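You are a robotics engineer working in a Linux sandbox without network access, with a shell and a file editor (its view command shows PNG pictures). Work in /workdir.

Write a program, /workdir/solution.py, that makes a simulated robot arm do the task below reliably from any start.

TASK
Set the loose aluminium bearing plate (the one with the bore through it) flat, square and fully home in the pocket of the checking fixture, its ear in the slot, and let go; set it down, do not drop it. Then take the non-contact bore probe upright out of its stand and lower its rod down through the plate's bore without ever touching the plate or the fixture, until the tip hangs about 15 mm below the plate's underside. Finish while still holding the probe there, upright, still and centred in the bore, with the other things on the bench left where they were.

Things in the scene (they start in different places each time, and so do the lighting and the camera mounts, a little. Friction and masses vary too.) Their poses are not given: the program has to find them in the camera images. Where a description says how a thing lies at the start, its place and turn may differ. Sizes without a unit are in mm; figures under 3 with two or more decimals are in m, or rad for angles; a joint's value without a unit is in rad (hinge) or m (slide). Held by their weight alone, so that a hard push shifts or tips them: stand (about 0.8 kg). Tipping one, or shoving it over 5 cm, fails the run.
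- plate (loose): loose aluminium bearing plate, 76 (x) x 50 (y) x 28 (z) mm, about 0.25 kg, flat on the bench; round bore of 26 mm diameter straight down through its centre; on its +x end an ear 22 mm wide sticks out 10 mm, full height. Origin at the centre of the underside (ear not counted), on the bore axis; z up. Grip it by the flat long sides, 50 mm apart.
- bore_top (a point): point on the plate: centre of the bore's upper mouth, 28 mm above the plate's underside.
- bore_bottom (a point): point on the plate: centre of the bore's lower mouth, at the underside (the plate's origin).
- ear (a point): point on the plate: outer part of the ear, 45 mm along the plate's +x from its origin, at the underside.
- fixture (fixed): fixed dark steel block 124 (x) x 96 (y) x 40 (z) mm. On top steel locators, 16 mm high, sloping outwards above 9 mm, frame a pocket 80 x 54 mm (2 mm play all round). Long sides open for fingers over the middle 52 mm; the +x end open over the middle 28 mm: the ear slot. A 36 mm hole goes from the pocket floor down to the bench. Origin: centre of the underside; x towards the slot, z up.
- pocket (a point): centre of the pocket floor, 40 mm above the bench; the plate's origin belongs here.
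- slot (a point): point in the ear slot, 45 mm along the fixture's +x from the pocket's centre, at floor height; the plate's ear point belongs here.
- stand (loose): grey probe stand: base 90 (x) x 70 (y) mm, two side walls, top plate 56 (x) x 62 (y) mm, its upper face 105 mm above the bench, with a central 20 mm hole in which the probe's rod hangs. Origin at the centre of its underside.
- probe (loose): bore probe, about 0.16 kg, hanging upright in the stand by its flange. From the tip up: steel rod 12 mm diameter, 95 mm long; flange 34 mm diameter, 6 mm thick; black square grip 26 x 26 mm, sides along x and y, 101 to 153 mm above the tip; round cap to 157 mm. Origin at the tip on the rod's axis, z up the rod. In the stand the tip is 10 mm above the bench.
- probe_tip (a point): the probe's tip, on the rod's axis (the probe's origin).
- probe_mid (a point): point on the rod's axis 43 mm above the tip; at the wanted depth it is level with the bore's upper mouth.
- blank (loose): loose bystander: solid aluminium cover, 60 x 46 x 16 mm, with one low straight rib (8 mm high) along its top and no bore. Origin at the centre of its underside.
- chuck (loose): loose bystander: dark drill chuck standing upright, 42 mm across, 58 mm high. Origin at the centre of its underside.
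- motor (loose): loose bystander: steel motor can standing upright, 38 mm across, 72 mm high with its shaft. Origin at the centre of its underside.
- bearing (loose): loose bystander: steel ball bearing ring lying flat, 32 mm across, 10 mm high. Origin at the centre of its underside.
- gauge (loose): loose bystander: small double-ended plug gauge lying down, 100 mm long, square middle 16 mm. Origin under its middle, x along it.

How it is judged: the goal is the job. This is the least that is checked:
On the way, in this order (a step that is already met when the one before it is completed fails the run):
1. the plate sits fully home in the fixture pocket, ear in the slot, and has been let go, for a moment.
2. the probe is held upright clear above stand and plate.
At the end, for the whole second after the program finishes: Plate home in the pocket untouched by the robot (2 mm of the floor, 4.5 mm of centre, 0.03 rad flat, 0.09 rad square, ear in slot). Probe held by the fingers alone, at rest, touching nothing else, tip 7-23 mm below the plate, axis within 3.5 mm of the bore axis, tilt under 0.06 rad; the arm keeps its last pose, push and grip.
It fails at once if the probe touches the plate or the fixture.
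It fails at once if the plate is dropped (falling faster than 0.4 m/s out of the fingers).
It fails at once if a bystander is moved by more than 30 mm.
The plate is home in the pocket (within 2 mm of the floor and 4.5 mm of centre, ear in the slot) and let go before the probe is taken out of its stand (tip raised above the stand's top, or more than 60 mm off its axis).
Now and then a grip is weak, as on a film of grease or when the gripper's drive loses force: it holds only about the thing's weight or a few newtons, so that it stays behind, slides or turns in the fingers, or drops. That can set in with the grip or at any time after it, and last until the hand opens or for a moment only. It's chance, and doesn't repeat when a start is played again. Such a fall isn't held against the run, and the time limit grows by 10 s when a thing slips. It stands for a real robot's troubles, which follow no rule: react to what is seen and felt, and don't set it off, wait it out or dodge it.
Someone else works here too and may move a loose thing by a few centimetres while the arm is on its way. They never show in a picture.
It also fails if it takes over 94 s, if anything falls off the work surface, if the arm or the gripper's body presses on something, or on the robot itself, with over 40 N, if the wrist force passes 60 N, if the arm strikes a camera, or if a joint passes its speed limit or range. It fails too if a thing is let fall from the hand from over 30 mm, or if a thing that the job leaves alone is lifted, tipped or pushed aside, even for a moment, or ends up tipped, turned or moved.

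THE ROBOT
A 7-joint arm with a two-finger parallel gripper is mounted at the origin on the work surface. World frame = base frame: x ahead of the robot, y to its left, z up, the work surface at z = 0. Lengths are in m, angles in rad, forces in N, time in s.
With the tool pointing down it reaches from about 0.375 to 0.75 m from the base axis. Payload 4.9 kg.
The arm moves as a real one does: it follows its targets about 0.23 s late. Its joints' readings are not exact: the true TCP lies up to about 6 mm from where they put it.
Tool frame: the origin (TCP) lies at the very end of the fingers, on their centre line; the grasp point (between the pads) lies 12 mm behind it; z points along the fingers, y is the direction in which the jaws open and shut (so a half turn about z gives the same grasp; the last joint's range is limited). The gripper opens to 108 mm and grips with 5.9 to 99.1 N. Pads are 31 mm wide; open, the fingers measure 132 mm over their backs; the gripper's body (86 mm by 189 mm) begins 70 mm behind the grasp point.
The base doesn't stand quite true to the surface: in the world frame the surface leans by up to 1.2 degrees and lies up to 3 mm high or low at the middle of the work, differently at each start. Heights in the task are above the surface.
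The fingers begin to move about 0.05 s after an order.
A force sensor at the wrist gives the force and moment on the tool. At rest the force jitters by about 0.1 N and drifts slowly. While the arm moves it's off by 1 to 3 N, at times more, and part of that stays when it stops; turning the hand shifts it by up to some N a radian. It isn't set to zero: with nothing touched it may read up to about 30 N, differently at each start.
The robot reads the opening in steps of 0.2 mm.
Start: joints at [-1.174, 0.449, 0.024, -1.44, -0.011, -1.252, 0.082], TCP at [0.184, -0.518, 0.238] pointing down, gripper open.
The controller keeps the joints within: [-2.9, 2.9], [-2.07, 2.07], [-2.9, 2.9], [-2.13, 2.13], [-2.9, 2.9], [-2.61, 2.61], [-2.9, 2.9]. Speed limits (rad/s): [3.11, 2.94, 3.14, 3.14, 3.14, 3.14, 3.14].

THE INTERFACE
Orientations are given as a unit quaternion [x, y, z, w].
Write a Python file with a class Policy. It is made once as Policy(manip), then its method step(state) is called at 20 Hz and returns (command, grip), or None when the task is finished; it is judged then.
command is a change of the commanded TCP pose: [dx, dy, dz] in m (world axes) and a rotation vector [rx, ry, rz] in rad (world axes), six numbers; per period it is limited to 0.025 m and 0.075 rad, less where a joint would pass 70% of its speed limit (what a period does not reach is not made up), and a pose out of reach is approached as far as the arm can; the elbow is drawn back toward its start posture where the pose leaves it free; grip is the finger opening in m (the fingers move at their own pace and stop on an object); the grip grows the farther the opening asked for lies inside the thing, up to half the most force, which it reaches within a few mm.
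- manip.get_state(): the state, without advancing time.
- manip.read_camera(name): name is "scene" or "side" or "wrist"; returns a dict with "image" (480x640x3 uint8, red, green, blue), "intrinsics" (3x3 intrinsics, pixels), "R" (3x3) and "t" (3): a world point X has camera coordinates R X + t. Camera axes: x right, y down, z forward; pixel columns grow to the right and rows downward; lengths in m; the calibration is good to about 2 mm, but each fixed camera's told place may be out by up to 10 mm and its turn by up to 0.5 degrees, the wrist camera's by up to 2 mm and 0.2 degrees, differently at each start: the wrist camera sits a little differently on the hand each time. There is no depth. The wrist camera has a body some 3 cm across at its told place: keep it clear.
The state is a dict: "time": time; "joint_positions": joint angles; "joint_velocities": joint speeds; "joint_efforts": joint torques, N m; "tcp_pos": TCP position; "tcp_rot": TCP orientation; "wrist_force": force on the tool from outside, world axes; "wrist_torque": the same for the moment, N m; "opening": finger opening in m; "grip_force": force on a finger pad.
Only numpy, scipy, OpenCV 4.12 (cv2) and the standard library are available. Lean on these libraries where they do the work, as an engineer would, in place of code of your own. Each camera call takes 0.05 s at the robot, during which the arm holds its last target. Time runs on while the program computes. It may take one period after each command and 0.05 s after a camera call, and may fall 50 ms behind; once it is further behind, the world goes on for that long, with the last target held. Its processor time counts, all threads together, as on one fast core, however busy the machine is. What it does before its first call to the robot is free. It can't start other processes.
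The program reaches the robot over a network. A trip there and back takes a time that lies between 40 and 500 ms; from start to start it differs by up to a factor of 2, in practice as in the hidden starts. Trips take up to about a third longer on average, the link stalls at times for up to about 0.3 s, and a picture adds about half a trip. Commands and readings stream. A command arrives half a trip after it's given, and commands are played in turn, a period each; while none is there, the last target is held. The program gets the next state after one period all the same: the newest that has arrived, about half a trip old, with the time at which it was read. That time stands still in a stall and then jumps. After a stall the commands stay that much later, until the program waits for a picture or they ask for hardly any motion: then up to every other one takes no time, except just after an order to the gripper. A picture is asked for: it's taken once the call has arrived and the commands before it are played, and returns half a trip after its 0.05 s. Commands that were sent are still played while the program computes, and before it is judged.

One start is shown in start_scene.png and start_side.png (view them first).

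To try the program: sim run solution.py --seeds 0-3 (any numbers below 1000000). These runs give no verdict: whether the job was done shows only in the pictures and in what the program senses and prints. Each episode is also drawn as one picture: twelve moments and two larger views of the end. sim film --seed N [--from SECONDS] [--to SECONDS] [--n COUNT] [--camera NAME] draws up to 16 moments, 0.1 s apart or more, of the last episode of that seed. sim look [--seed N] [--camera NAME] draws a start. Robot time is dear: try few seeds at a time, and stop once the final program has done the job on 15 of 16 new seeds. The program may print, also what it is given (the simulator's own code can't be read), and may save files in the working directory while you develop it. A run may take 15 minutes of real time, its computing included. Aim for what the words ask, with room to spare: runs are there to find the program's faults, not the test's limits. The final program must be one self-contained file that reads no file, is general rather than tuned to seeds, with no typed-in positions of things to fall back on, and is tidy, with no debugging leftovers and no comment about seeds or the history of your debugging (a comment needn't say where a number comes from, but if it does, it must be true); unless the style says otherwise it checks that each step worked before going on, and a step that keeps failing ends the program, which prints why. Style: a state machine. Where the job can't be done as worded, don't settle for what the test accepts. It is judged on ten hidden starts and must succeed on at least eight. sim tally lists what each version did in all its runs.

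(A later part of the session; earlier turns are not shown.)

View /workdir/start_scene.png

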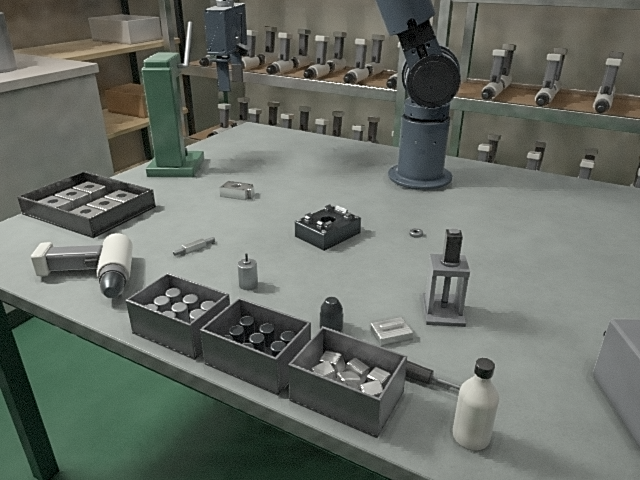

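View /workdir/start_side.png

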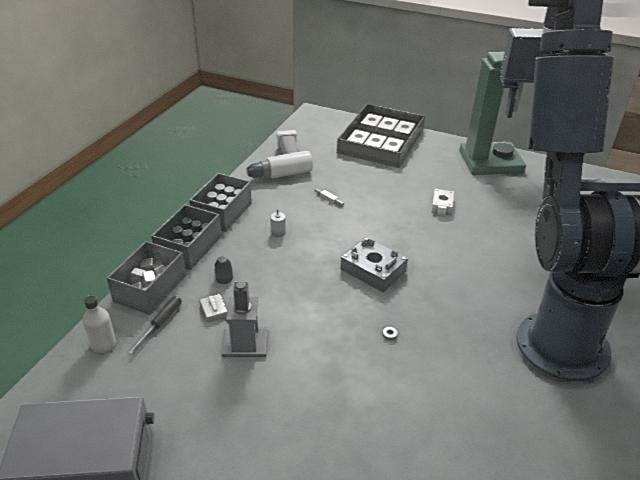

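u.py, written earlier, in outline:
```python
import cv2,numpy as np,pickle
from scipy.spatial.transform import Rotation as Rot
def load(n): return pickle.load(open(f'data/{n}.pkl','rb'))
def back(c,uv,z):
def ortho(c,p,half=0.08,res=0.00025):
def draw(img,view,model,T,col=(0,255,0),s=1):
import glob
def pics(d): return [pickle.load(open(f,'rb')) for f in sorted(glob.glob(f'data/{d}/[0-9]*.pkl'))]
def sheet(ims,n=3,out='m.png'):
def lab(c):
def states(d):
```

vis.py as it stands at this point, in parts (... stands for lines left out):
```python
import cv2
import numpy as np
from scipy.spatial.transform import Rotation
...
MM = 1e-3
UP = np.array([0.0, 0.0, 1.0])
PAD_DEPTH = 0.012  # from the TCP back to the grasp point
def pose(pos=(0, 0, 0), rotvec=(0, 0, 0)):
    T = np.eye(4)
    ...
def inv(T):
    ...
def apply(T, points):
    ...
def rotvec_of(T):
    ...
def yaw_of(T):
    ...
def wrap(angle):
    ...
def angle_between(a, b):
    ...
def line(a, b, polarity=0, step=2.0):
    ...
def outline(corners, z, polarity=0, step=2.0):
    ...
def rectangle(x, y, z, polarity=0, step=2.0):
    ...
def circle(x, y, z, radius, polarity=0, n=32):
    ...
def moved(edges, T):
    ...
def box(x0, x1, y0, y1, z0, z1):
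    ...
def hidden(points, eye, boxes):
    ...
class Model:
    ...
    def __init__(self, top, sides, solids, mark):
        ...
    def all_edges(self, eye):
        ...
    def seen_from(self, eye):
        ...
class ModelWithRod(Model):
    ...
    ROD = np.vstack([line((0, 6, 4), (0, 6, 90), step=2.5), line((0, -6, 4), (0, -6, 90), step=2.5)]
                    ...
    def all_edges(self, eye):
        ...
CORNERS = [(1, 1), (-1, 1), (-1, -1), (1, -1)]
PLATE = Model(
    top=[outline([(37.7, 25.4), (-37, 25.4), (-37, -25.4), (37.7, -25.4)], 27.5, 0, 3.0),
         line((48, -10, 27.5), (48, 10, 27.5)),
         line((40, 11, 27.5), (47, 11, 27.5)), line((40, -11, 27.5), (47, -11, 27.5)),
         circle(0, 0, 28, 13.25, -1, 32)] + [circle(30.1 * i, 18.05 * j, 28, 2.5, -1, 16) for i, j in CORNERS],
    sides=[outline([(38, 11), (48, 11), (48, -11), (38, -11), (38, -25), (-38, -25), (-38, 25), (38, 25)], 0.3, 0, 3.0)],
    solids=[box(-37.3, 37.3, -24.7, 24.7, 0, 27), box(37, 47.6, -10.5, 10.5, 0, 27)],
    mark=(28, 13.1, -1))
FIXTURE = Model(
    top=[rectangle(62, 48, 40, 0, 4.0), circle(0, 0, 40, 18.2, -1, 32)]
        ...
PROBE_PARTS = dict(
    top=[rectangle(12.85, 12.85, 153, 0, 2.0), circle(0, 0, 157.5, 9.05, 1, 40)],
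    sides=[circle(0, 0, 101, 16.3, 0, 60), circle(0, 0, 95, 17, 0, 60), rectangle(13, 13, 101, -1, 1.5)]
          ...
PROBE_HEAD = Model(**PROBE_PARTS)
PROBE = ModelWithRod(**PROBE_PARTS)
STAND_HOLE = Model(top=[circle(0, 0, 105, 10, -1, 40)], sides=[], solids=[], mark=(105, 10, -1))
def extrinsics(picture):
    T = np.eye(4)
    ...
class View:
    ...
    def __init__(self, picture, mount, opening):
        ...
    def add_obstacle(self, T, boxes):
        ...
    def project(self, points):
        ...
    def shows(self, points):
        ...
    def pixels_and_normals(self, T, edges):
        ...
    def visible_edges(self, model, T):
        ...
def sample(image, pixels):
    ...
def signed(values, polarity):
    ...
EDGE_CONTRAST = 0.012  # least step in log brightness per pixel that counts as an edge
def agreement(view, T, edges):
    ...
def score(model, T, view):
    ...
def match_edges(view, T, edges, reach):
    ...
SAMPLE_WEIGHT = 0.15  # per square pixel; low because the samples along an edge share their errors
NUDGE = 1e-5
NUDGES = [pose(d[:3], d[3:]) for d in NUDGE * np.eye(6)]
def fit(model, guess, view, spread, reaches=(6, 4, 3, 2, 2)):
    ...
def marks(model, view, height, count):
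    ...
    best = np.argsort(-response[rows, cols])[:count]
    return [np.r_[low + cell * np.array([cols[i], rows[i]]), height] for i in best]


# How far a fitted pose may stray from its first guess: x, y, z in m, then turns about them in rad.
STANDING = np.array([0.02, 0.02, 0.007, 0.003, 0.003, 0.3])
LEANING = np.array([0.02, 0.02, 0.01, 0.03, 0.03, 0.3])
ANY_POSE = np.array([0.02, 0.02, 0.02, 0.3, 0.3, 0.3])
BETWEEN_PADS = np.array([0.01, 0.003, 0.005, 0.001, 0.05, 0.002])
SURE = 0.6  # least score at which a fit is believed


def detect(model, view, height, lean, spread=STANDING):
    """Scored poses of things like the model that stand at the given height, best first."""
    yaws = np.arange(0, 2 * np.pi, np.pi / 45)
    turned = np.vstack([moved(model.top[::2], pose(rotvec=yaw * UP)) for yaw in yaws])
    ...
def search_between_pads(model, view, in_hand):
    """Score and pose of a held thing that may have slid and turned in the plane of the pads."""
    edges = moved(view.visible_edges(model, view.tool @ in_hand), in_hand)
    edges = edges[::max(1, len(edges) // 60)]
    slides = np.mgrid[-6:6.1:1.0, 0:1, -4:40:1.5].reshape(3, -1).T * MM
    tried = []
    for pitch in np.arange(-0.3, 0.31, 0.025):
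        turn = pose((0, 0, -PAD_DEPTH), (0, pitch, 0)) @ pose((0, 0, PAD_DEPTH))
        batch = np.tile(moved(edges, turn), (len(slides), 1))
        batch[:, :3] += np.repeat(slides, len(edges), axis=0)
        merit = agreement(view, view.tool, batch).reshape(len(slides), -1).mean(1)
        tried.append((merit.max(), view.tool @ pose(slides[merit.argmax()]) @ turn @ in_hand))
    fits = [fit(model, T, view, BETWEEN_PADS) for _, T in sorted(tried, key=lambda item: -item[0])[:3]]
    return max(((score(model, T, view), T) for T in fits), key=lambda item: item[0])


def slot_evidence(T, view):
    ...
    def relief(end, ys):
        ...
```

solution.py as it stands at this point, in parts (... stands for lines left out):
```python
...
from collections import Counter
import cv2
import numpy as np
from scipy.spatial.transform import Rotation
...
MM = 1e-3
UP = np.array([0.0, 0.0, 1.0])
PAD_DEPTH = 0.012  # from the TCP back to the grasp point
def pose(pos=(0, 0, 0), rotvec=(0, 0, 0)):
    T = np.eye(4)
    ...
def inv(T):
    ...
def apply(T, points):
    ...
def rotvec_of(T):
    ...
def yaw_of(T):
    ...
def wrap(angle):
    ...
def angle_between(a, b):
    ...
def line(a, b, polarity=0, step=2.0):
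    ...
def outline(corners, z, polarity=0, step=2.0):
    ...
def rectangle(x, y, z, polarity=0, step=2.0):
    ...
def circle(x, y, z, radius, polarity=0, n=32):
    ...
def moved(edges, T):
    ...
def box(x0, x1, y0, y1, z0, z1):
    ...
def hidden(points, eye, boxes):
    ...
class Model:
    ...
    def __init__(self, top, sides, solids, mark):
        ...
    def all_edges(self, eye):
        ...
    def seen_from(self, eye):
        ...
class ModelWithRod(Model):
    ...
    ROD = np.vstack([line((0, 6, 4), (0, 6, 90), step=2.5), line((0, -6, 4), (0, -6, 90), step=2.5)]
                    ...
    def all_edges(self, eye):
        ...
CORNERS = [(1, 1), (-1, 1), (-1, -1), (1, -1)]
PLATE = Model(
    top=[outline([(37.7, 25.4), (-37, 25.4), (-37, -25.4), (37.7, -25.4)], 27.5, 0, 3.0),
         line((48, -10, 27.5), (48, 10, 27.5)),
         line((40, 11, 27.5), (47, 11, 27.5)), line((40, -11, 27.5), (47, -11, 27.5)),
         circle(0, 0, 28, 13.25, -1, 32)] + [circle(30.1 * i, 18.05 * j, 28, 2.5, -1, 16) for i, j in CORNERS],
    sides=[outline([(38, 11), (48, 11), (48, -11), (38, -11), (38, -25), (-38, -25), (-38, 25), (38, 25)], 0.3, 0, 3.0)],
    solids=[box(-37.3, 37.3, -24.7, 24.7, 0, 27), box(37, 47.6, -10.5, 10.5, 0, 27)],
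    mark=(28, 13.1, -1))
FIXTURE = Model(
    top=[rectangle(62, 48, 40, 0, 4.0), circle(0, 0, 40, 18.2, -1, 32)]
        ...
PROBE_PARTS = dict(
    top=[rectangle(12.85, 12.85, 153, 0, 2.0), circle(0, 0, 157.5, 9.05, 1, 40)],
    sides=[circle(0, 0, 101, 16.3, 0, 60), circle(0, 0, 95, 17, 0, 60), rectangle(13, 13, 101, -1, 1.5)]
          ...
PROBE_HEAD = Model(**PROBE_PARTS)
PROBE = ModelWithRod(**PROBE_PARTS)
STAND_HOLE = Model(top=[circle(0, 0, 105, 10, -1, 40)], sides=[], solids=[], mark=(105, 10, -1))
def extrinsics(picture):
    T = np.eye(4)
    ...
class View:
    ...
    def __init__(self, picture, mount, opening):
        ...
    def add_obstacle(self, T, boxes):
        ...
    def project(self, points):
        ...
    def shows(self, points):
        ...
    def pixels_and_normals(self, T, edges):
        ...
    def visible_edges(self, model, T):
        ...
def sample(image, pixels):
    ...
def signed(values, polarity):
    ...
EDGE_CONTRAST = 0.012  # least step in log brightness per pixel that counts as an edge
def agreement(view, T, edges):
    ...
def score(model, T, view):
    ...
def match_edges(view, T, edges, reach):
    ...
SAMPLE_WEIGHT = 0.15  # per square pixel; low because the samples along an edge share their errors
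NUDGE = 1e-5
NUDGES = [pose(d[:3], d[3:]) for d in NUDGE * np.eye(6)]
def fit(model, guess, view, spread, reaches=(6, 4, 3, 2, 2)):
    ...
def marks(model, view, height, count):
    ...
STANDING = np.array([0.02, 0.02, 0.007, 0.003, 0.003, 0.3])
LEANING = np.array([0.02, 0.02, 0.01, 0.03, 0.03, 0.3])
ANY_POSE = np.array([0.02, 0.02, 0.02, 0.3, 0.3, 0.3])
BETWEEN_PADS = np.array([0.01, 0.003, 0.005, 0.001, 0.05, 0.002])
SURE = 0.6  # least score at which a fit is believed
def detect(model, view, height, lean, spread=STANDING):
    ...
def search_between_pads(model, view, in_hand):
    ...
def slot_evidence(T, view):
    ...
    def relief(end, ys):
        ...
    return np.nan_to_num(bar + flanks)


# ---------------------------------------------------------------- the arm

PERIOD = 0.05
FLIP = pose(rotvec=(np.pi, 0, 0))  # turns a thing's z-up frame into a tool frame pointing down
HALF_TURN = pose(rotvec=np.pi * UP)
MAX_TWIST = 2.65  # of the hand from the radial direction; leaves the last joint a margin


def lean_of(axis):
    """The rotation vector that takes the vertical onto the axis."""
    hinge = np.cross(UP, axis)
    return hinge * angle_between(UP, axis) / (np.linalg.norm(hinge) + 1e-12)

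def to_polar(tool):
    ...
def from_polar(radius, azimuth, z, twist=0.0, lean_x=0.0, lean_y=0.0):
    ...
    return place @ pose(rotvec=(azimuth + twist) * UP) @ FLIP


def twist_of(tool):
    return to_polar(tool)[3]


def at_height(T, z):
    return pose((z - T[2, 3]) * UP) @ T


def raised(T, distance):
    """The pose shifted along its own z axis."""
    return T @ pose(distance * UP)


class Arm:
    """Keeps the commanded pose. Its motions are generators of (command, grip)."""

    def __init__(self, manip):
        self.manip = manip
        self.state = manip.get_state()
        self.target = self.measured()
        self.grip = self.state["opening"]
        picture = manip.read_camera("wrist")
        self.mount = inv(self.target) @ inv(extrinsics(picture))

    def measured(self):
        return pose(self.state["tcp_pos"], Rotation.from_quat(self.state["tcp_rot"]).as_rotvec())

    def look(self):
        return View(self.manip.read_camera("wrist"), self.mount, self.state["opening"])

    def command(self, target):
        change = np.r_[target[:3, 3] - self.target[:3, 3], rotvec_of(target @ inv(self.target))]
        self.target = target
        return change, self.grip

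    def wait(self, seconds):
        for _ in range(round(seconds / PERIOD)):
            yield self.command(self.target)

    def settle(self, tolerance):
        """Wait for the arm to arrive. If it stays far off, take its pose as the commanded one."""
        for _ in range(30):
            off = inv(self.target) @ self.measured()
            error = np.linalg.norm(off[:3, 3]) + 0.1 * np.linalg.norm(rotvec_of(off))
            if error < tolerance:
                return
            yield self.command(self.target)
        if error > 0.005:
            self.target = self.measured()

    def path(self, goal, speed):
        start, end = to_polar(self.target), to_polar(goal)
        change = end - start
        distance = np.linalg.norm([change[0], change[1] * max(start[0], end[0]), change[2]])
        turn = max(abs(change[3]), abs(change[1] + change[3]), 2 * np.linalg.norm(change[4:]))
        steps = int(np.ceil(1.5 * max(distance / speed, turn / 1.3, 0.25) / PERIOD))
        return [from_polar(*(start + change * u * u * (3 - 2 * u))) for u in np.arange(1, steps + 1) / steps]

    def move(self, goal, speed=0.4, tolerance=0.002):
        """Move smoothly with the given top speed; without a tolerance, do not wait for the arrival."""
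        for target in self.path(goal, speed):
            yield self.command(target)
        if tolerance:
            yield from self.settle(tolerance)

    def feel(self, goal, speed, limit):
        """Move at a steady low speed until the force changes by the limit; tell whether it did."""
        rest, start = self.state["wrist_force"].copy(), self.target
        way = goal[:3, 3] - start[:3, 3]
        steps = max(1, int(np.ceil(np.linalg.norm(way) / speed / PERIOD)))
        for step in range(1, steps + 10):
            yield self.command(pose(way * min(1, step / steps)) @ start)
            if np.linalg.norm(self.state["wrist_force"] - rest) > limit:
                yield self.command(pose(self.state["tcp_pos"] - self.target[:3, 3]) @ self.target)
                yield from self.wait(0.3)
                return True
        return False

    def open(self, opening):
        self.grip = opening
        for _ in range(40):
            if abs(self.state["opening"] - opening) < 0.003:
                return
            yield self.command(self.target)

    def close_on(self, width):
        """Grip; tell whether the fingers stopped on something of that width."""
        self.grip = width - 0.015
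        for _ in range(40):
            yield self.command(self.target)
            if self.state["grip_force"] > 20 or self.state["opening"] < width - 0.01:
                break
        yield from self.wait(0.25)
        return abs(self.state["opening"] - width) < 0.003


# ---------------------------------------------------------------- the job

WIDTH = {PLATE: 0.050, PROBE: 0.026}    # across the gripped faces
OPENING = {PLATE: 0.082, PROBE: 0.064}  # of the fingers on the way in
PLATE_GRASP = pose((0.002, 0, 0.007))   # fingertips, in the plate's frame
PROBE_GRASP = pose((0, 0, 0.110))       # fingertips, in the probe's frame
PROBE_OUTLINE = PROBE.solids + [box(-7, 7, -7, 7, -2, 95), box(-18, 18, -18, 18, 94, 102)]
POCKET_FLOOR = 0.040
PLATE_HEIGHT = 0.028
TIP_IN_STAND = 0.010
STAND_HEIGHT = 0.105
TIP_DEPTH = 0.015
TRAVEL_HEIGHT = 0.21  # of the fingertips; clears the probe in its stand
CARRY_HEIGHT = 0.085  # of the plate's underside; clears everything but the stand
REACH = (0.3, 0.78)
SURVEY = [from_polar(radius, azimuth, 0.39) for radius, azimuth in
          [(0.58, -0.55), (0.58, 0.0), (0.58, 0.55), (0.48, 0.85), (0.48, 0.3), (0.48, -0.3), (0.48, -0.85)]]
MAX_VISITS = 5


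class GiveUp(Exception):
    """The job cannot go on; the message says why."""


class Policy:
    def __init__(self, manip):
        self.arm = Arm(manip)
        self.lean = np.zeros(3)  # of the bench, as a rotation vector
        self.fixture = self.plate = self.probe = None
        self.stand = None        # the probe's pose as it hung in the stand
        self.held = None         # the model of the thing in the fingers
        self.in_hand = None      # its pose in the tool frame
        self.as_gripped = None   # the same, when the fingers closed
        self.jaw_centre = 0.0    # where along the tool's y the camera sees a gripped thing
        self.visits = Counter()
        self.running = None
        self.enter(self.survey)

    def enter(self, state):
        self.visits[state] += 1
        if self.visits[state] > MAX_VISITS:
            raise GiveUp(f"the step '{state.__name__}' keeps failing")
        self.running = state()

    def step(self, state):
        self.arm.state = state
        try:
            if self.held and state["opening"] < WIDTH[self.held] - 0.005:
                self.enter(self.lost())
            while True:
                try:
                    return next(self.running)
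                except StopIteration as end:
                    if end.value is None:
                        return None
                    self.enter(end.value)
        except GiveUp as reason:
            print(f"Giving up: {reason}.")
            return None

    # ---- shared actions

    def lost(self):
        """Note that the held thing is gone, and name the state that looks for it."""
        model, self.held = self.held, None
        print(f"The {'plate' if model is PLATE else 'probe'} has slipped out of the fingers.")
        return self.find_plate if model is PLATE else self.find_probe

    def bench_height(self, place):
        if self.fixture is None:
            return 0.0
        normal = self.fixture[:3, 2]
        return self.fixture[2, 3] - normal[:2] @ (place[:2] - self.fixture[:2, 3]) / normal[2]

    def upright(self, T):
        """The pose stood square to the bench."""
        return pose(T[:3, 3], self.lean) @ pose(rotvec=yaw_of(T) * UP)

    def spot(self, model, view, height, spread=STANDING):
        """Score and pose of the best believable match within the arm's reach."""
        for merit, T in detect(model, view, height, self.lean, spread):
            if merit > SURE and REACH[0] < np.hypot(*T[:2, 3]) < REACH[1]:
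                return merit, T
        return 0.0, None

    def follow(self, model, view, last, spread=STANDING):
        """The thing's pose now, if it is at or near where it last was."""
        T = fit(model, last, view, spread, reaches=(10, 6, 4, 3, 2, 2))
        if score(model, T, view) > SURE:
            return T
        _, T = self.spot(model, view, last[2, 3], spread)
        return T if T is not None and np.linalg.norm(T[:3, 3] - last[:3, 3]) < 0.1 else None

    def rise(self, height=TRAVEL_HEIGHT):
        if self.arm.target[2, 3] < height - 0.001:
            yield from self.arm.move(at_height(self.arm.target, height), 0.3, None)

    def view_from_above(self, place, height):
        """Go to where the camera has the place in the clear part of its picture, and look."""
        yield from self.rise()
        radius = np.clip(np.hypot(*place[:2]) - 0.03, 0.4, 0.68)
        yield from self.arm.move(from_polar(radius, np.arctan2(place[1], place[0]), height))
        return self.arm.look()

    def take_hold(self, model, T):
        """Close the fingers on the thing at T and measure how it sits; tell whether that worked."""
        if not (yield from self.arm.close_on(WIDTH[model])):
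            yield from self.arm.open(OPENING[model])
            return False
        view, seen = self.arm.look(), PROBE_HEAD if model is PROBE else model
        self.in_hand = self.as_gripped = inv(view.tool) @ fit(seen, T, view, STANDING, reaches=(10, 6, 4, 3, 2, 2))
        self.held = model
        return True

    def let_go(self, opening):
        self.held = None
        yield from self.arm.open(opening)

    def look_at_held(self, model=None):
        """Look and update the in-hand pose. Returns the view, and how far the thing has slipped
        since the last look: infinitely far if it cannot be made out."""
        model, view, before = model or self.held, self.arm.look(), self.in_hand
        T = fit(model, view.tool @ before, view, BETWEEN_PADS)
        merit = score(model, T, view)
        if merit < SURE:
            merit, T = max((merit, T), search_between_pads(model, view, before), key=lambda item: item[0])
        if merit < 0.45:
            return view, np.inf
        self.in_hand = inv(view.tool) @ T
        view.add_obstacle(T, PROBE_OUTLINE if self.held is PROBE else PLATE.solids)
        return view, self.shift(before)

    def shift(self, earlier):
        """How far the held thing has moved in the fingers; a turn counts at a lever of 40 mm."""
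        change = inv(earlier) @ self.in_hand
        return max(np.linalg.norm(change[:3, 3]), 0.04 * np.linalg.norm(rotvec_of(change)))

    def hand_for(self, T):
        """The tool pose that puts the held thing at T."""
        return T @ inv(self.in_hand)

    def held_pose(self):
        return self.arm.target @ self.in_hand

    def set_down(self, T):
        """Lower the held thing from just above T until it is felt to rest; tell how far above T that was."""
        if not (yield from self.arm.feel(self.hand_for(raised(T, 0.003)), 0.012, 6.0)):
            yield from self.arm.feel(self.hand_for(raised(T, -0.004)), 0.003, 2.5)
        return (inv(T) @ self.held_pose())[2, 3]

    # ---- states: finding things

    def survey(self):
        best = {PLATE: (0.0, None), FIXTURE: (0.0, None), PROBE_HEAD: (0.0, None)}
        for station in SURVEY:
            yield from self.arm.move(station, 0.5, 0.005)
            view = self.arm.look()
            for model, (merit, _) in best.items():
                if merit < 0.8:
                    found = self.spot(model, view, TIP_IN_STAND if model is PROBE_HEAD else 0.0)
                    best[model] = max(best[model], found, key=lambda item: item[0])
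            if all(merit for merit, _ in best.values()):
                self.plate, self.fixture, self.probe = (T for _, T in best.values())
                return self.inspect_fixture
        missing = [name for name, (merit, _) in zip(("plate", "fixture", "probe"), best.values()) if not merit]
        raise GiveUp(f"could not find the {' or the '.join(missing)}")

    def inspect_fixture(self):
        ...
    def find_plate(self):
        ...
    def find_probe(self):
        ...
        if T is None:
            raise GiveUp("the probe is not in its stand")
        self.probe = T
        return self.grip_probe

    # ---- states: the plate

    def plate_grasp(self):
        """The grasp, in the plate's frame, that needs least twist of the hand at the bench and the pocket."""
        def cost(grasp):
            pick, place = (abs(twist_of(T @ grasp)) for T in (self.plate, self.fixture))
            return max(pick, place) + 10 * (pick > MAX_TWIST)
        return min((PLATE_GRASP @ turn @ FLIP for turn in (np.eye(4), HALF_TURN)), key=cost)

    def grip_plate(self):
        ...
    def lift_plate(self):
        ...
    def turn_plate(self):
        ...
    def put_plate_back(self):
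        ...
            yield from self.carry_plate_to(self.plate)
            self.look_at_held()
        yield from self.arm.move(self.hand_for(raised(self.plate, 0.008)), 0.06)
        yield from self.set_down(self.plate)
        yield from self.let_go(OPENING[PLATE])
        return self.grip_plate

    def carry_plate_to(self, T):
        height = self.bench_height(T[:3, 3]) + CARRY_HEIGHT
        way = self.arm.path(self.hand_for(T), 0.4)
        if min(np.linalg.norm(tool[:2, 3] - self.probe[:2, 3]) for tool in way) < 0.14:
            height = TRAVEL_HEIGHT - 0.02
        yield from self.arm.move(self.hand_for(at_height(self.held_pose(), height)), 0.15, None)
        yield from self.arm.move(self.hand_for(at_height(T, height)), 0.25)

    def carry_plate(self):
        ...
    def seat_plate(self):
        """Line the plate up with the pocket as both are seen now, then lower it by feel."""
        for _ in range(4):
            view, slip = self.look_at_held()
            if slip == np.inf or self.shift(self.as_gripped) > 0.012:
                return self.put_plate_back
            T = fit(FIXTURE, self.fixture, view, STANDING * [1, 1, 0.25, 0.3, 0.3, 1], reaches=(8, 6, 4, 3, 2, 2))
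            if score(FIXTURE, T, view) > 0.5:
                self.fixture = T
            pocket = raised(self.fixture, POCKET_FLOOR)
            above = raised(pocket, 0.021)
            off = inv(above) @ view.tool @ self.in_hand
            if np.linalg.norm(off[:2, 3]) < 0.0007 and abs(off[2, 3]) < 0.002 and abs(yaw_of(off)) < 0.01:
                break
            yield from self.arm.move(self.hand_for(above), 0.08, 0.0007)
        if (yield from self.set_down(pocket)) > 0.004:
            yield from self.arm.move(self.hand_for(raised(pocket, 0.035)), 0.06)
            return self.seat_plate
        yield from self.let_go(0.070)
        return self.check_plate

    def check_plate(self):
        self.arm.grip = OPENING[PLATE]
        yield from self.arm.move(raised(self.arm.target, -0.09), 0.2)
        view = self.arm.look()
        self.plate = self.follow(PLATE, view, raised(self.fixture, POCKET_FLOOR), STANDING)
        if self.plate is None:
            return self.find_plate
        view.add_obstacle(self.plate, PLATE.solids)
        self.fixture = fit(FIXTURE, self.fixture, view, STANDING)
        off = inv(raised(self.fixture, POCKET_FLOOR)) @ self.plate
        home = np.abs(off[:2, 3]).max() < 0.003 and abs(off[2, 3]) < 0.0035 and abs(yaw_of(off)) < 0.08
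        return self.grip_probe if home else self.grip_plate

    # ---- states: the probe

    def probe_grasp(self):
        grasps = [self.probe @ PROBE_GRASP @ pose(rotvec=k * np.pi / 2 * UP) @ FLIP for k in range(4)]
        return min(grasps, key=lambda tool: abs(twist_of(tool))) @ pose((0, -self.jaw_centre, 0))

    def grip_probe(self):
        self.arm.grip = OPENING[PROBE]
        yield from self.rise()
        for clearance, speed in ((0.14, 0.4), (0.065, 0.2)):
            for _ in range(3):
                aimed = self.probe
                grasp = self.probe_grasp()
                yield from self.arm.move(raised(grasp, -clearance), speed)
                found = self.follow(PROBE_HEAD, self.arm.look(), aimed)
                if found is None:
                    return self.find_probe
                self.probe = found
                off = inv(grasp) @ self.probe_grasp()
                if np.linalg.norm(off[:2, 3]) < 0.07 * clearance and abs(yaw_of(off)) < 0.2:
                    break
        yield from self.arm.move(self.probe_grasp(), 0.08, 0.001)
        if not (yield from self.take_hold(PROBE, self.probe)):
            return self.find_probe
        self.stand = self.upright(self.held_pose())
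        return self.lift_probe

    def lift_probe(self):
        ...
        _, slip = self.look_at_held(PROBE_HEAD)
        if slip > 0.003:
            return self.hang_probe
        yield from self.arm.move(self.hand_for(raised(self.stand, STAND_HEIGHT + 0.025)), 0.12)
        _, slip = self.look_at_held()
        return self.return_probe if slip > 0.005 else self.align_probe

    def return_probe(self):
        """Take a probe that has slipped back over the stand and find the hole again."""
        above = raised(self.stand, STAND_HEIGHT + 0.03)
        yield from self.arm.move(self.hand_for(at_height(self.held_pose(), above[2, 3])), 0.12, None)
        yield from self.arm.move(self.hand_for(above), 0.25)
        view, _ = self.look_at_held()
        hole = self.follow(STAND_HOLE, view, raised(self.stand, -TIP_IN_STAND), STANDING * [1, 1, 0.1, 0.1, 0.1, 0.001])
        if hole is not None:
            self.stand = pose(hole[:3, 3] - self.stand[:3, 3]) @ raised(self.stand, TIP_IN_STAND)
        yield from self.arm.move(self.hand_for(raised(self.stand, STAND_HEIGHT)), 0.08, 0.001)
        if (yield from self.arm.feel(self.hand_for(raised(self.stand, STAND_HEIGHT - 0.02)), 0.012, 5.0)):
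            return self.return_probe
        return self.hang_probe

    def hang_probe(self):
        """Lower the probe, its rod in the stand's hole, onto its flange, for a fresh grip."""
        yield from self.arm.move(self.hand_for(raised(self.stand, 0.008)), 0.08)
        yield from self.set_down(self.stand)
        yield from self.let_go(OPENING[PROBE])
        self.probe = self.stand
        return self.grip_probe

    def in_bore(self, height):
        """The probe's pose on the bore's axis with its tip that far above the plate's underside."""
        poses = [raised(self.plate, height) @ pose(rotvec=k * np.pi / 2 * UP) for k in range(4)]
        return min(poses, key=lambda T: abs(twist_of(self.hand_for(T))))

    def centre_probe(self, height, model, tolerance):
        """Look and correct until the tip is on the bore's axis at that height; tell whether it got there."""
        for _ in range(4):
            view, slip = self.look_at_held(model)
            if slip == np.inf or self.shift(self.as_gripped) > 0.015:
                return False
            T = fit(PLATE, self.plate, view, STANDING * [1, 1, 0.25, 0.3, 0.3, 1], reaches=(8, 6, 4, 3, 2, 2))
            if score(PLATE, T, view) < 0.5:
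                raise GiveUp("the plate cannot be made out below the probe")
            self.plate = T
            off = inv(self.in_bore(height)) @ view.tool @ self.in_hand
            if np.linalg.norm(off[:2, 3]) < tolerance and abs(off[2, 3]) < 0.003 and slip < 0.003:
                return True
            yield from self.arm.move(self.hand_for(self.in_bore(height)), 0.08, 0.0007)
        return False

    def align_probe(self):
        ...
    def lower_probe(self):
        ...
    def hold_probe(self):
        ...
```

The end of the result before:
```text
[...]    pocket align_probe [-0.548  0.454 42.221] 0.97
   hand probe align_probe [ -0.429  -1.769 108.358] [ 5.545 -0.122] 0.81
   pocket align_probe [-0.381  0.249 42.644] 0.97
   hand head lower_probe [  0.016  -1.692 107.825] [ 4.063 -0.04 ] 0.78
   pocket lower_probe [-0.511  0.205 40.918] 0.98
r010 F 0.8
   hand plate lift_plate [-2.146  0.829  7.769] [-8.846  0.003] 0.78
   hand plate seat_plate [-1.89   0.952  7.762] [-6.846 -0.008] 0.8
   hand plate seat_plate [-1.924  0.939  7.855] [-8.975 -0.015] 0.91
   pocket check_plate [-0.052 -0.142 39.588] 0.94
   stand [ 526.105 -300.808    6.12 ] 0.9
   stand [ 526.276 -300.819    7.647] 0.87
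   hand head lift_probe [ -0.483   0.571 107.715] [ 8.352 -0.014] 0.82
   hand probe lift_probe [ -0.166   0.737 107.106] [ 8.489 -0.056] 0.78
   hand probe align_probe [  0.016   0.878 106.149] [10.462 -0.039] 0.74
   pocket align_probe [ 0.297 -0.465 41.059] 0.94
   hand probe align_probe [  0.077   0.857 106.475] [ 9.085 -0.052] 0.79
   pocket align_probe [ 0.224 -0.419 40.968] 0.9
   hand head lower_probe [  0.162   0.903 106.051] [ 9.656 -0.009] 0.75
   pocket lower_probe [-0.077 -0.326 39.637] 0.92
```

```bash
cd /workdir; python3 -c "
from u import *
trace('r007',54.5,61,2)
for d in ['r005','r006','r007','r008','r009','r010']:
    S=states(d);print(d,[round(x,2) for x in np.ptp([s['joint_positions'] for s in S],axis=0)],np.abs([s['joint_positions'] for s in S]).max(0))
"; grep -E "^[0-9]|head 0.[5-9]" data/r008/log.txt | head -12
```

```text
54.56 grip_probe [ 410.6 -409.5  121.6] [-0.1 -0.1  1.9] [ 2.3  8.2 -1.9] op 63.9 gf 0.0
54.66 grip_probe [ 410.6 -409.5  121.6] [ 0.  -0.1  1.2] [ 2.   8.1 -1.8] op 63.9 gf 0.0
54.76 grip_probe [ 410.6 -409.5  121.6] [ 0.  -0.1  0.9] [ 2.1  8.1 -1.9] op 63.9 gf 0.0
54.86 grip_probe [ 410.6 -409.5  121.6] [ 0.  -0.1  0.7] [ 2.2  8.1 -1.9] op 63.9 gf 0.0
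54.97 grip_probe [ 410.6 -409.5  121.6] [ 0.  -0.1  0.6] [ 2.1  8.4 -1.8] op 63.8 gf 0.0
55.07 grip_probe [ 410.6 -409.5  121.6] [-0.  -0.1  0.5] [ 2.1  8.2 -1.9] op 54.9 gf 0.0
55.16 grip_probe [ 410.6 -409.5  121.6] [-0.  -0.1  0.4] [ 2.1  8.2 -1.9] op 43.2 gf 0.0
55.26 grip_probe [ 410.6 -409.5  121.6] [-0.  -0.1  0.4] [ 2.2  8.  -1.8] op 30.1 gf 0.0
55.37 grip_probe [ 410.6 -409.5  121.6] [-0.  -0.1  0.4] [ 2.1  8.2 -1.6] op 25.8 gf 49.5
55.47 grip_probe [ 410.6 -409.5  121.6] [-0.  -0.1  0.4] [ 1.9  8.3 -1.5] op 25.8 gf 37.1
55.57 grip_probe [ 410.6 -409.5  121.6] [-0.  -0.1  0.4] [ 2.5  8.  -1.8] op 26.0 gf 6.1
55.83 lift_probe [ 410.7 -409.5  123.1] [-0.1 -0.  -1.2] [ 2.5  8.1 -1.4] op 26.0 gf 5.9
55.92 lift_probe [ 410.8 -409.6  126.8] [-0.2  0.1 -5. ] [ 2.6  8.  -1.5] op 26.0 gf 5.9
56.04 lift_probe [ 410.9 -409.7  131.3] [-0.5  0.3 -9.3] [ 2.5  8.3 -2.4] op 26.0 gf 5.9
56.13 lift_probe [ 410.9 -409.7  135. ] [ -0.8   0.6 -11.8] [ 2.4  8.7 -2.9] op 26.0 gf 5.9
56.24 lift_probe [ 411.  -409.8  136.6] [-0.7  0.4 -9.7] [ 2.   8.3 -2.7] op 26.0 gf 5.9
56.33 lift_probe [ 411.  -409.8  136.6] [-0.4  0.2 -5.9] [ 2.2  8.1 -2.5] op 26.0 gf 5.9
56.42 lift_probe [ 411.  -409.8  136.6] [ 0.1  0.1 -2.8] [ 1.7  8.3 -2.3] op 26.0 gf 5.9
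56.70 hang_probe [ 411.  -409.8  136.9] [ 0.2  0.2 -0.4] [ 2.2  8.4 -2.3] op 26.0 gf 5.9
56.81 hang_probe [ 411.  -410.   139.1] [ 0.1  0.3 -2.5] [ 2.3  8.6 -2.3] op 26.0 gf 5.9
56.91 hang_probe [ 411.  -410.2  142.1] [-0.   0.5 -5.1] [ 2.5  8.6 -2.3] op 26.0 gf 5.9
57.00 hang_probe [ 411.  -410.4  144.4] [-0.1  0.6 -6.3] [ 2.4  8.6 -2.5] op 26.0 gf 5.9
57.10 hang_probe [ 411.  -410.5  144.7] [-0.1  0.3 -4.7] [ 2.3  9.  -2.2] op 26.0 gf 5.9
57.10 hang_probe [ 411.  -410.5  144.7] [-0.1  0.3 -4.7] [ 2.3  9.  -2.2] op 26.0 gf 5.9
57.29 hang_probe [ 411.  -410.5  144.1] [-0.1 -0.3 -0.4] [ 2.   8.4 -2.4] op 26.0 gf 5.9
57.41 hang_probe [ 411.  -410.5  143. ] [-0.2 -0.3  1.6] [ 2.3  8.2 -2.4] op 26.0 gf 5.9
57.50 hang_probe [ 411.  -410.5  141.9] [-0.2 -0.2  2.8] [ 2.   7.9 -2.4] op 26.0 gf 5.9
57.60 hang_probe [ 411.  -410.5  140.8] [-0.2 -0.2  3.9] [ 1.8  8.1 -1.7] op 26.0 gf 5.9
57.68 hang_probe [ 411.  -410.5  139.7] [ 0.1 -0.4  5. ] [ 1.8  8.6 -1.2] op 26.0 gf 5.9
57.81 hang_probe [ 411.  -410.5  139.7] [ 0.3 -0.5  3.8] [ 2.1  8.  -1.1] op 26.0 gf 5.9
57.90 hang_probe [ 411.  -410.5  139.7] [ 0.2 -0.3  2.4] [ 2.3  8.2 -1.2] op 26.0 gf 5.9
57.99 hang_probe [ 411.  -410.5  139.7] [ 0.2 -0.2  1.3] [ 2.7  8.4 -1.3] op 26.0 gf 5.9
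58.09 hang_probe [ 411.  -410.5  139.7] [ 0.1 -0.1  0.8] [ 2.7  8.3 -1.4] op 26.0 gf 5.9
58.21 hang_probe [ 411.  -410.5  139.6] [ 0.1 -0.1  0.7] [ 2.6  8.4 -1.4] op 26.0 gf 5.9
58.30 hang_probe [ 411.  -410.5  139.3] [ 0.1 -0.1  0.9] [ 2.7  8.5 -1.4] op 26.0 gf 5.9
58.41 hang_probe [ 411.  -410.5  139. ] [ 0.1 -0.1  1.1] [ 2.7  8.4 -1.3] op 26.0 gf 5.9
58.51 hang_probe [ 411.  -410.5  138.7] [ 0.  -0.1  1.3] [ 2.5  8.4 -1.3] op 26.0 gf 5.9
58.61 hang_probe [ 411.  -410.5  138.4] [-0.1 -0.1  1.3] [ 2.5  8.3 -1.5] op 26.0 gf 5.9
58.71 hang_probe [ 411.  -410.5  138.1] [-0.1 -0.1  1.3] [ 2.4  8.5 -1.6] op 26.0 gf 5.9
58.80 hang_probe [ 411.  -410.5  137.8] [-0.  -0.1  1.4] [ 2.5  8.5 -1.6] op 26.0 gf 5.9
58.91 hang_probe [ 411.  -410.5  137.5] [-0.  -0.1  1.3] [ 2.5  8.2 -1.5] op 26.0 gf 5.9
59.01 hang_probe [ 411.  -410.5  137.2] [-0.  -0.1  1.3] [ 2.4  8.4 -1.4] op 26.0 gf 5.9
59.11 hang_probe [ 411.  -410.5  136.9] [-0.  -0.1  1.3] [ 2.4  8.5 -1.4] op 26.0 gf 5.9
59.20 hang_probe [ 411.  -410.5  136.6] [-0.  -0.1  1.4] [ 2.6  8.3 -1.3] op 26.0 gf 5.9
59.31 hang_probe [ 411.  -410.5  136.3] [-0.  -0.1  1.4] [ 2.6  8.3 -1.3] op 26.0 gf 5.9
59.41 hang_probe [ 411.  -410.5  136. ] [-0.  -0.1  1.4] [ 2.5  8.3 -1.3] op 26.0 gf 5.9
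59.49 hang_probe [ 411.  -410.5  135.7] [-0.  -0.1  1.4] [ 2.4  8.4 -1.3] op 26.0 gf 5.9
59.61 hang_probe [ 411.  -410.5  135.4] [-0.  -0.1  1.3] [ 2.4  8.3 -1.2] op 26.0 gf 5.9
59.70 hang_probe [ 411.  -410.5  135.1] [-0.1 -0.1  1.4] [ 2.5  8.3 -1.5] op 26.0 gf 5.9
59.80 hang_probe [ 411.  -410.5  134.8] [-0.  -0.1  1.4] [ 2.6  8.3 -1.1] op 26.0 gf 5.9
59.91 hang_probe [ 411.  -410.5  134.5] [-0.  -0.1  1.3] [ 2.8  8.5 -1.3] op 26.0 gf 5.9
60.01 hang_probe [ 411.  -410.5  134.2] [-0.1 -0.1  1.3] [ 2.6  8.3 -1.4] op 26.0 gf 5.9
60.11 hang_probe [ 411.1 -410.5  133.9] [-0.  -0.1  1.4] [ 2.6  8.4 -1.6] op 26.0 gf 5.9
60.20 hang_probe [ 411.1 -410.5  133.6] [-0.  -0.1  1.4] [ 2.6  8.3 -1.2] op 26.0 gf 5.9
60.31 hang_probe [ 411.1 -410.5  133.3] [-0.  -0.1  1.4] [ 2.5  8.3 -1.2] op 26.0 gf 5.9
60.38 hang_probe [ 411.1 -410.5  133. ] [-0.1 -0.1  1.4] [ 2.4  8.4 -1.3] op 26.0 gf 5.9
60.51 hang_probe [ 411.1 -410.5  132.7] [-0.1 -0.1  1.3] [ 2.4  8.5 -1.3] op 26.0 gf 5.9
60.61 hang_probe [ 411.1 -410.5  132.7] [-0.  -0.1  1. ] [ 2.7  8.2 -1.4] op 26.0 gf 5.9
60.71 hang_probe [ 411.1 -410.5  132.7] [-0.  -0.1  0.8] [ 2.6  8.5 -1.6] op 26.0 gf 5.9
60.74 hang_probe [ 411.1 -410.5  132.7] [-0.  -0.1  0.7] [ 2.5  8.6 -1.4] op 26.0 gf 5.9
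60.91 hang_probe [ 411.1 -410.5  132.7] [-0.1 -0.1  0.5] [ 2.5  8.3 -1.4] op 26.0 gf 5.9
r005 [np.float64(1.92), np.float64(0.57), np.float64(0.67), np.float64(0.97), np.float64(0.31), np.float64(1.0), np.float64(0.9)] [1.174 0.782 0.449 1.918 0.175 1.689 0.704]
r006 [np.float64(1.71), np.float64(0.54), np.float64(0.87), np.float64(0.86), np.float64(0.59), np.float64(0.99), np.float64(3.19)] [1.174 0.799 0.439 1.884 0.363 1.689 2.55 ]
r007 [np.float64(1.76), np.float64(0.44), np.float64(0.75), np.float64(0.5), np.float64(0.5), np.float64(0.79), np.float64(2.03)] [1.174 0.859 0.447 1.524 0.254 1.689 1.38 ]
r008 [np.float64(1.67), np.float64(0.49), np.float64(0.82), np.float64(0.99), np.float64(0.48), np.float64(0.96), np.float64(3.12)] [1.174 0.857 0.448 1.804 0.26  1.689 2.462]
r009 [np.float64(1.78), np.float64(0.5), np.float64(0.52), np.float64(0.69), np.float64(0.24), np.float64(0.91), np.float64(0.59)] [1.174 0.849 0.451 1.722 0.178 1.689 0.567]
r010 [np.float64(1.84), np.float64(0.51), np.float64(0.82), np.float64(0.6), np.float64(0.59), np.float64(0.8), np.float64(1.93)] [1.174 0.92  0.507 1.54  0.339 1.689 1.501]
0.0 survey
    #4 head 0.72 W [617.79 337.61   1.29] yaw -0.127 n [-1.52 -0.88] H [122.66  31.87 389.89] [0.19 0.54]
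5.8 inspect_fixture
8.5 grip_plate
14.8 lift_plate
16.0 turn_plate
17.4 put_plate_back
21.7 grip_plate
31.8 lift_plate
32.8 carry_plate
37.4 seat_plate
43.3 check_plate
```

```bash
cd /workdir; python3 - <<'E'
s=open('ctl.py').read()
def between(a,b,new):
    global s
    i=s.index(a); j=s.index(b,i) if b else len(s); s=s[:i]+new+s[j:]
def rep(a,b):
    global s
    assert a in s,a; s=s.replace(a,b)
rep('''MAX_TWIST = 2.65  # of the hand from the radial direction; leaves the last joint a margin
''','''MID_TWIST = 0.12  # turn of the hand from the radial direction with the last joint in mid-range
MAX_STRAIN = 2.65  # turn from there that still leaves the last joint a margin
TURN_SPEED = 1.35
FIRM_GRIP = 20.0
''')
rep('''def at_height''','''def strain_of(tool):
    return abs(twist_of(tool) - MID_TWIST)


def apart(A, B):
    """Horizontal distance between two poses."""
    return np.linalg.norm(A[:2, 3] - B[:2, 3])


def at_height''')
between("    def path(","    def move(",'''    def path(self, goal, speed):
        """One target per period, with the speed eased in and out."""
        start, end = to_polar(self.target), to_polar(goal)
        change = end - start
        distance = np.linalg.norm([change[0], change[1] * max(start[0], end[0]), change[2]])
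        turn = np.hypot(max(abs(change[3]), abs(change[1] + change[3])), np.linalg.norm(change[4:]))
        cruise = int(np.ceil(max(distance / speed, turn / TURN_SPEED, 0.2) / PERIOD))
        pace = np.convolve(np.ones(cruise), np.hanning(min(cruise, 9) + 2)[1:-1])
        return [from_polar(*(start + change * u)) for u in np.cumsum(pace) / pace.sum()]

''')
rep('self.state["grip_force"] > 20','self.state["grip_force"] > FIRM_GRIP')
rep('''    def close_on(''','''    def grips_firmly(self):
        return self.state["grip_force"] > FIRM_GRIP

    def close_on(''')
rep('if self.state["grip_force"] > FIRM_GRIP or self','if self.grips_firmly() or self')
rep("for _ in range(40):\n            yield self.command(self.target)\n            if self.grips","for _ in range(24):\n            yield self.command(self.target)\n            if self.grips")
rep("PROBE_GRASP = pose((0, 0, 0.110))","PROBE_GRASP = pose((0, 0, 0.112))")
rep("MAX_VISITS = 5","MAX_VISITS = 6\nSLIP = 0.004  # a shift in the fingers beyond this is no error of measurement")
between("    def take_hold(","    def let_go(",'''    def reach_for(self, model, T, grasp_at, stages, spread):
        """Bring the open fingers down around a thing in stages, looking again after each.

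        A stage is (height above the grasp, speed, how far off the hand may then be); no speed
        means by feel. Returns the thing's latest pose, or None, and whether the fingers are around it.
        """
        if apart(self.arm.target, T) > 0.04:
            yield from self.rise()
            yield from self.arm.move(at_height(grasp_at(T), max(TRAVEL_HEIGHT, grasp_at(T)[2, 3] + stages[0][0])), 0.4, None)
        else:
            yield from self.rise(grasp_at(T)[2, 3] + stages[1][0] + 0.01)
            if abs(twist_of(grasp_at(T)) - twist_of(self.arm.target)) < 0.2:
                stages = stages[1:]
        for height, speed, leeway in stages:
            aim = grasp_at(T)
            if speed:
                yield from self.arm.move(raised(aim, -height), speed)
            else:
                yield from self.arm.move(raised(aim, -stages[-2][0]), 0.08)
                yield from self.arm.feel(raised(aim, -height), 0.012, 4.0)
            T = self.follow(model, self.arm.look(), T, spread)
            if T is None:
                return None, False
            off = inv(aim) @ grasp_at(T)
            if max(np.linalg.norm(off[:2, 3]), 0.05 * abs(yaw_of(off))) > leeway:
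                return T, False
        return T, True

    def take_hold(self, model, T):
        """Close the fingers on the thing at T and measure how it sits; tell whether the grip is good."""
        if not ((yield from self.arm.close_on(WIDTH[model])) and self.arm.grips_firmly()):
            yield from self.arm.open(OPENING[model])
            return False
        view = self.arm.look()
        seen = inv(view.tool) @ T
        quarters = round(yaw_of(seen @ FLIP) / (np.pi / 2))
        squared = pose(seen[:3, 3], quarters * np.pi / 2 * UP) @ FLIP  # the pads square the thing up
        T = fit(PROBE_HEAD if model is PROBE else model, view.tool @ squared, view, self.pad_spread(squared), WIDE_SEARCH)
        self.held, self.in_hand = model, inv(view.tool) @ T
        self.as_gripped = self.in_hand
        return True

    @staticmethod
    def pad_spread(in_hand):
        """BETWEEN_PADS, which is given in the tool's axes, in those of the held thing."""
        return np.abs(in_hand[:3, :3].T.round()).dot(BETWEEN_PADS.reshape(2, 3).T).T.ravel()

''')
rep("T = fit(model, view.tool @ before, view, BETWEEN_PADS)","T = fit(model, view.tool @ before, view, self.pad_spread(before))")
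between("    def shift(","    def hand_for(",'''    def shift(self, earlier):
        """How far the held thing has moved between the pads; a turn counts at a lever of 50 mm."""
        change = self.in_hand @ inv(earlier)
        pads = -PAD_DEPTH * UP
        return max(np.linalg.norm(apply(change, pads) - pads), 0.05 * np.linalg.norm(rotvec_of(change)))

''')
between("    def set_down(","    # ---- states: finding",'''    def set_down(self, T):
        """Lower the held thing from just above T until it is felt to rest; tell how far above T that was."""
        def gap():
            return (inv(T) @ self.held_pose())[2, 3]

        if gap() > 0.004 and (yield from self.arm.feel(self.hand_for(raised(T, 0.003)), 0.012, 6.0)):
            return gap()
        if gap() > 0.002:
            yield from self.arm.feel(self.hand_for(raised(T, -0.004)), 0.003, 2.5)
        return gap()

    def put_back(self, T):
        """Set the held thing down at T, straight below it, and let go."""
        if (inv(T) @ self.held_pose())[2, 3] > 0.008:
            yield from self.arm.move(self.hand_for(raised(T, 0.008)), 0.08)
        yield from self.set_down(T)
        yield from self.let_go(OPENING[self.held])

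''')
between("    def plate_grasp(","    def carry_plate_to(",'''    def plate_grasp(self, T):
        """Of the two ways round to grip the plate, the one that suits the last joint here and at the pocket."""
        now = self.arm.target
        limit = np.clip(strain_of(now) + 0.08, MAX_STRAIN, MAX_STRAIN + 0.08)

        def cost(grasp):
            pick, place = strain_of(T @ grasp), strain_of(self.fixture @ grasp)
            detour = abs(twist_of(T @ grasp) - twist_of(now))
            return 10 * (pick > limit) + 5 * (place > MAX_STRAIN) + max(pick, place) + 0.2 * detour

        return T @ min((PLATE_GRASP @ turn @ FLIP for turn in (np.eye(4), HALF_TURN)), key=cost)

    def grip_plate(self):
        on_bench = self.plate[2, 3] - self.bench_height(self.plate[:3, 3]) < 0.008
        undisturbed = on_bench and not self.visits[self.find_plate]
        stages = [(0.13, 0.3, 0.06), (0.035, 0.2, 0.01), (0.0, 0.08 if undisturbed else None, 0.004)]
        self.arm.grip = OPENING[PLATE]
        T, around = yield from self.reach_for(PLATE, self.plate, self.plate_grasp, stages, STANDING if on_bench else ANY_POSE)
        if T is None:
            return self.find_plate
        self.plate = T
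        return self.lift_plate if around and (yield from self.take_hold(PLATE, T)) else self.grip_plate

    def lift_plate(self):
        """Lift a little, and see that the plate has come along before going higher."""
        self.jaw_centre = self.in_hand[1, 3]
        self.plate = self.held_pose()
        yield from self.arm.move(self.hand_for(pose(0.012 * UP) @ self.plate), 0.05)
        _, slip = self.look_at_held()
        if slip > SLIP or not self.arm.grips_firmly():
            return self.put_plate_back
        return self.carry_plate if strain_of(self.hand_for(self.fixture)) < MAX_STRAIN + 0.08 else self.turn_plate

    def turn_plate(self):
        """The last joint cannot take this grasp to the pocket: turn the plate until the other grasp is in range."""
        other = wrap(twist_of(self.arm.target) + np.pi - MID_TWIST)
        self.plate = self.plate @ pose(rotvec=(np.sign(other) * (MAX_STRAIN - 0.15) - other) * UP)
        yield from self.arm.move(self.hand_for(raised(self.plate, 0.008)))
        return self.put_plate_back

    def put_plate_back(self):
        """Set the plate down where it was taken from, for a fresh grip."""
        if apart(self.held_pose(), self.plate) > 0.02:
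            yield from self.carry_plate_to(self.plate)
            yield from self.arm.move(self.hand_for(raised(self.plate, 0.025)), 0.1)
            self.look_at_held()
        yield from self.put_back(self.plate)
        return self.grip_plate

''')
rep("np.linalg.norm(tool[:2, 3] - self.probe[:2, 3]) for tool","apart(tool, self.probe) for tool")
rep("view, STANDING * [1, 1, 0.25, 0.3, 0.3, 1], reaches=(8, 6, 4, 3, 2, 2))","view, LEVEL_KNOWN, WIDE_SEARCH)")
rep("spread, reaches=(10, 6, 4, 3, 2, 2))","spread, WIDE_SEARCH)")
between("    def probe_grasp(","    def return_probe(",'''    def probe_grasp(self, T):
        """Of the four ways round to grip the probe, the one that needs least turning."""
        now = twist_of(self.arm.target)
        grasps = [T @ PROBE_GRASP @ turn @ FLIP @ pose((0, -self.jaw_centre, 0)) for turn in QUARTER_TURNS]
        return min(grasps, key=lambda tool: strain_of(tool) + 0.3 * abs(twist_of(tool) - now))

    def grip_probe(self):
        stages = [(0.14, 0.3, 0.06), (0.065, 0.2, 0.006), (0.0, 0.08, 0.003)]
        self.arm.grip = OPENING[PROBE]
        T, around = yield from self.reach_for(PROBE_HEAD, self.probe, self.probe_grasp, stages, STANDING)
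        if T is None:
            return self.find_probe
        self.probe = T
        return self.lift_probe if around and (yield from self.take_hold(PROBE, T)) else self.grip_probe

    def lift_probe(self):
        """Lift a little, see that the probe has come along, then draw it clear of the stand."""
        self.probe = self.upright(self.held_pose())
        yield from self.arm.move(self.hand_for(raised(self.probe, 0.015)), 0.05)
        _, slip = self.look_at_held(PROBE_HEAD)
        if slip > SLIP or not self.arm.grips_firmly():
            return self.hang_probe
        yield from self.arm.move(self.hand_for(raised(self.probe, STAND_HEIGHT + 0.025)), 0.12)
        _, slip = self.look_at_held()
        return self.return_probe if slip > SLIP or not self.arm.grips_firmly() else self.align_probe

''')
between("    def hang_probe(","    def centre_probe(",'''    def hang_probe(self):
        """Lower the probe, its rod in the stand's hole, onto its flange, for a fresh grip."""
        yield from self.put_back(self.probe)
        return self.grip_probe

    def in_bore(self, height):
        """The probe's pose on the bore's axis with its tip that far above the plate's underside."""
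        now = twist_of(self.arm.target)
        poses = [raised(self.plate, height) @ turn for turn in QUARTER_TURNS]
        return min(poses, key=lambda T: abs(twist_of(self.hand_for(T)) - now))

''')
s=s.replace("self.stand","self.probe")
rep("        self.probe = None        # the probe's pose as it hung in the stand\n","")
rep("and slip < 0.003:","and slip < SLIP:")
rep("HALF_TURN = pose(rotvec=np.pi * UP)\n","QUARTER_TURNS = [pose(rotvec=k * np.pi / 2 * UP) for k in range(4)]\nHALF_TURN = QUARTER_TURNS[2]\n")
rep("STANDING * [1, 1, 0.1, 0.1, 0.1, 0.001]","LEVEL_KNOWN")
rep("abs(off[2, 3]) < 0.0035","abs(off[2, 3]) < 0.003")
open('ctl.py','w').write(s)
s=open('vis.py').read()
rep("ANY_POSE =","LEVEL_KNOWN = np.array([0.02, 0.02, 0.0005, 0.001, 0.001, 0.3])\nANY_POSE =")
rep("SURE = 0.6","WIDE_SEARCH = (10, 6, 4, 3, 2, 2)\nSURE = 0.6")
open('vis.py','w').write(s)
E
grep -n "BETWEEN_PADS" vis.py ctl.py
```

```text
vis.py:296:BETWEEN_PADS = np.array([0.01, 0.003, 0.005, 0.001, 0.05, 0.002])
vis.py:327:    fits = [fit(model, T, view, BETWEEN_PADS) for _, T in sorted(tried, key=lambda item: -item[0])[:3]]
ctl.py:292:        """BETWEEN_PADS, which is given in the tool's axes, in those of the held thing."""
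ctl.py:293:        return np.abs(in_hand[:3, :3].T.round()).dot(BETWEEN_PADS.reshape(2, 3).T).T.ravel()
```

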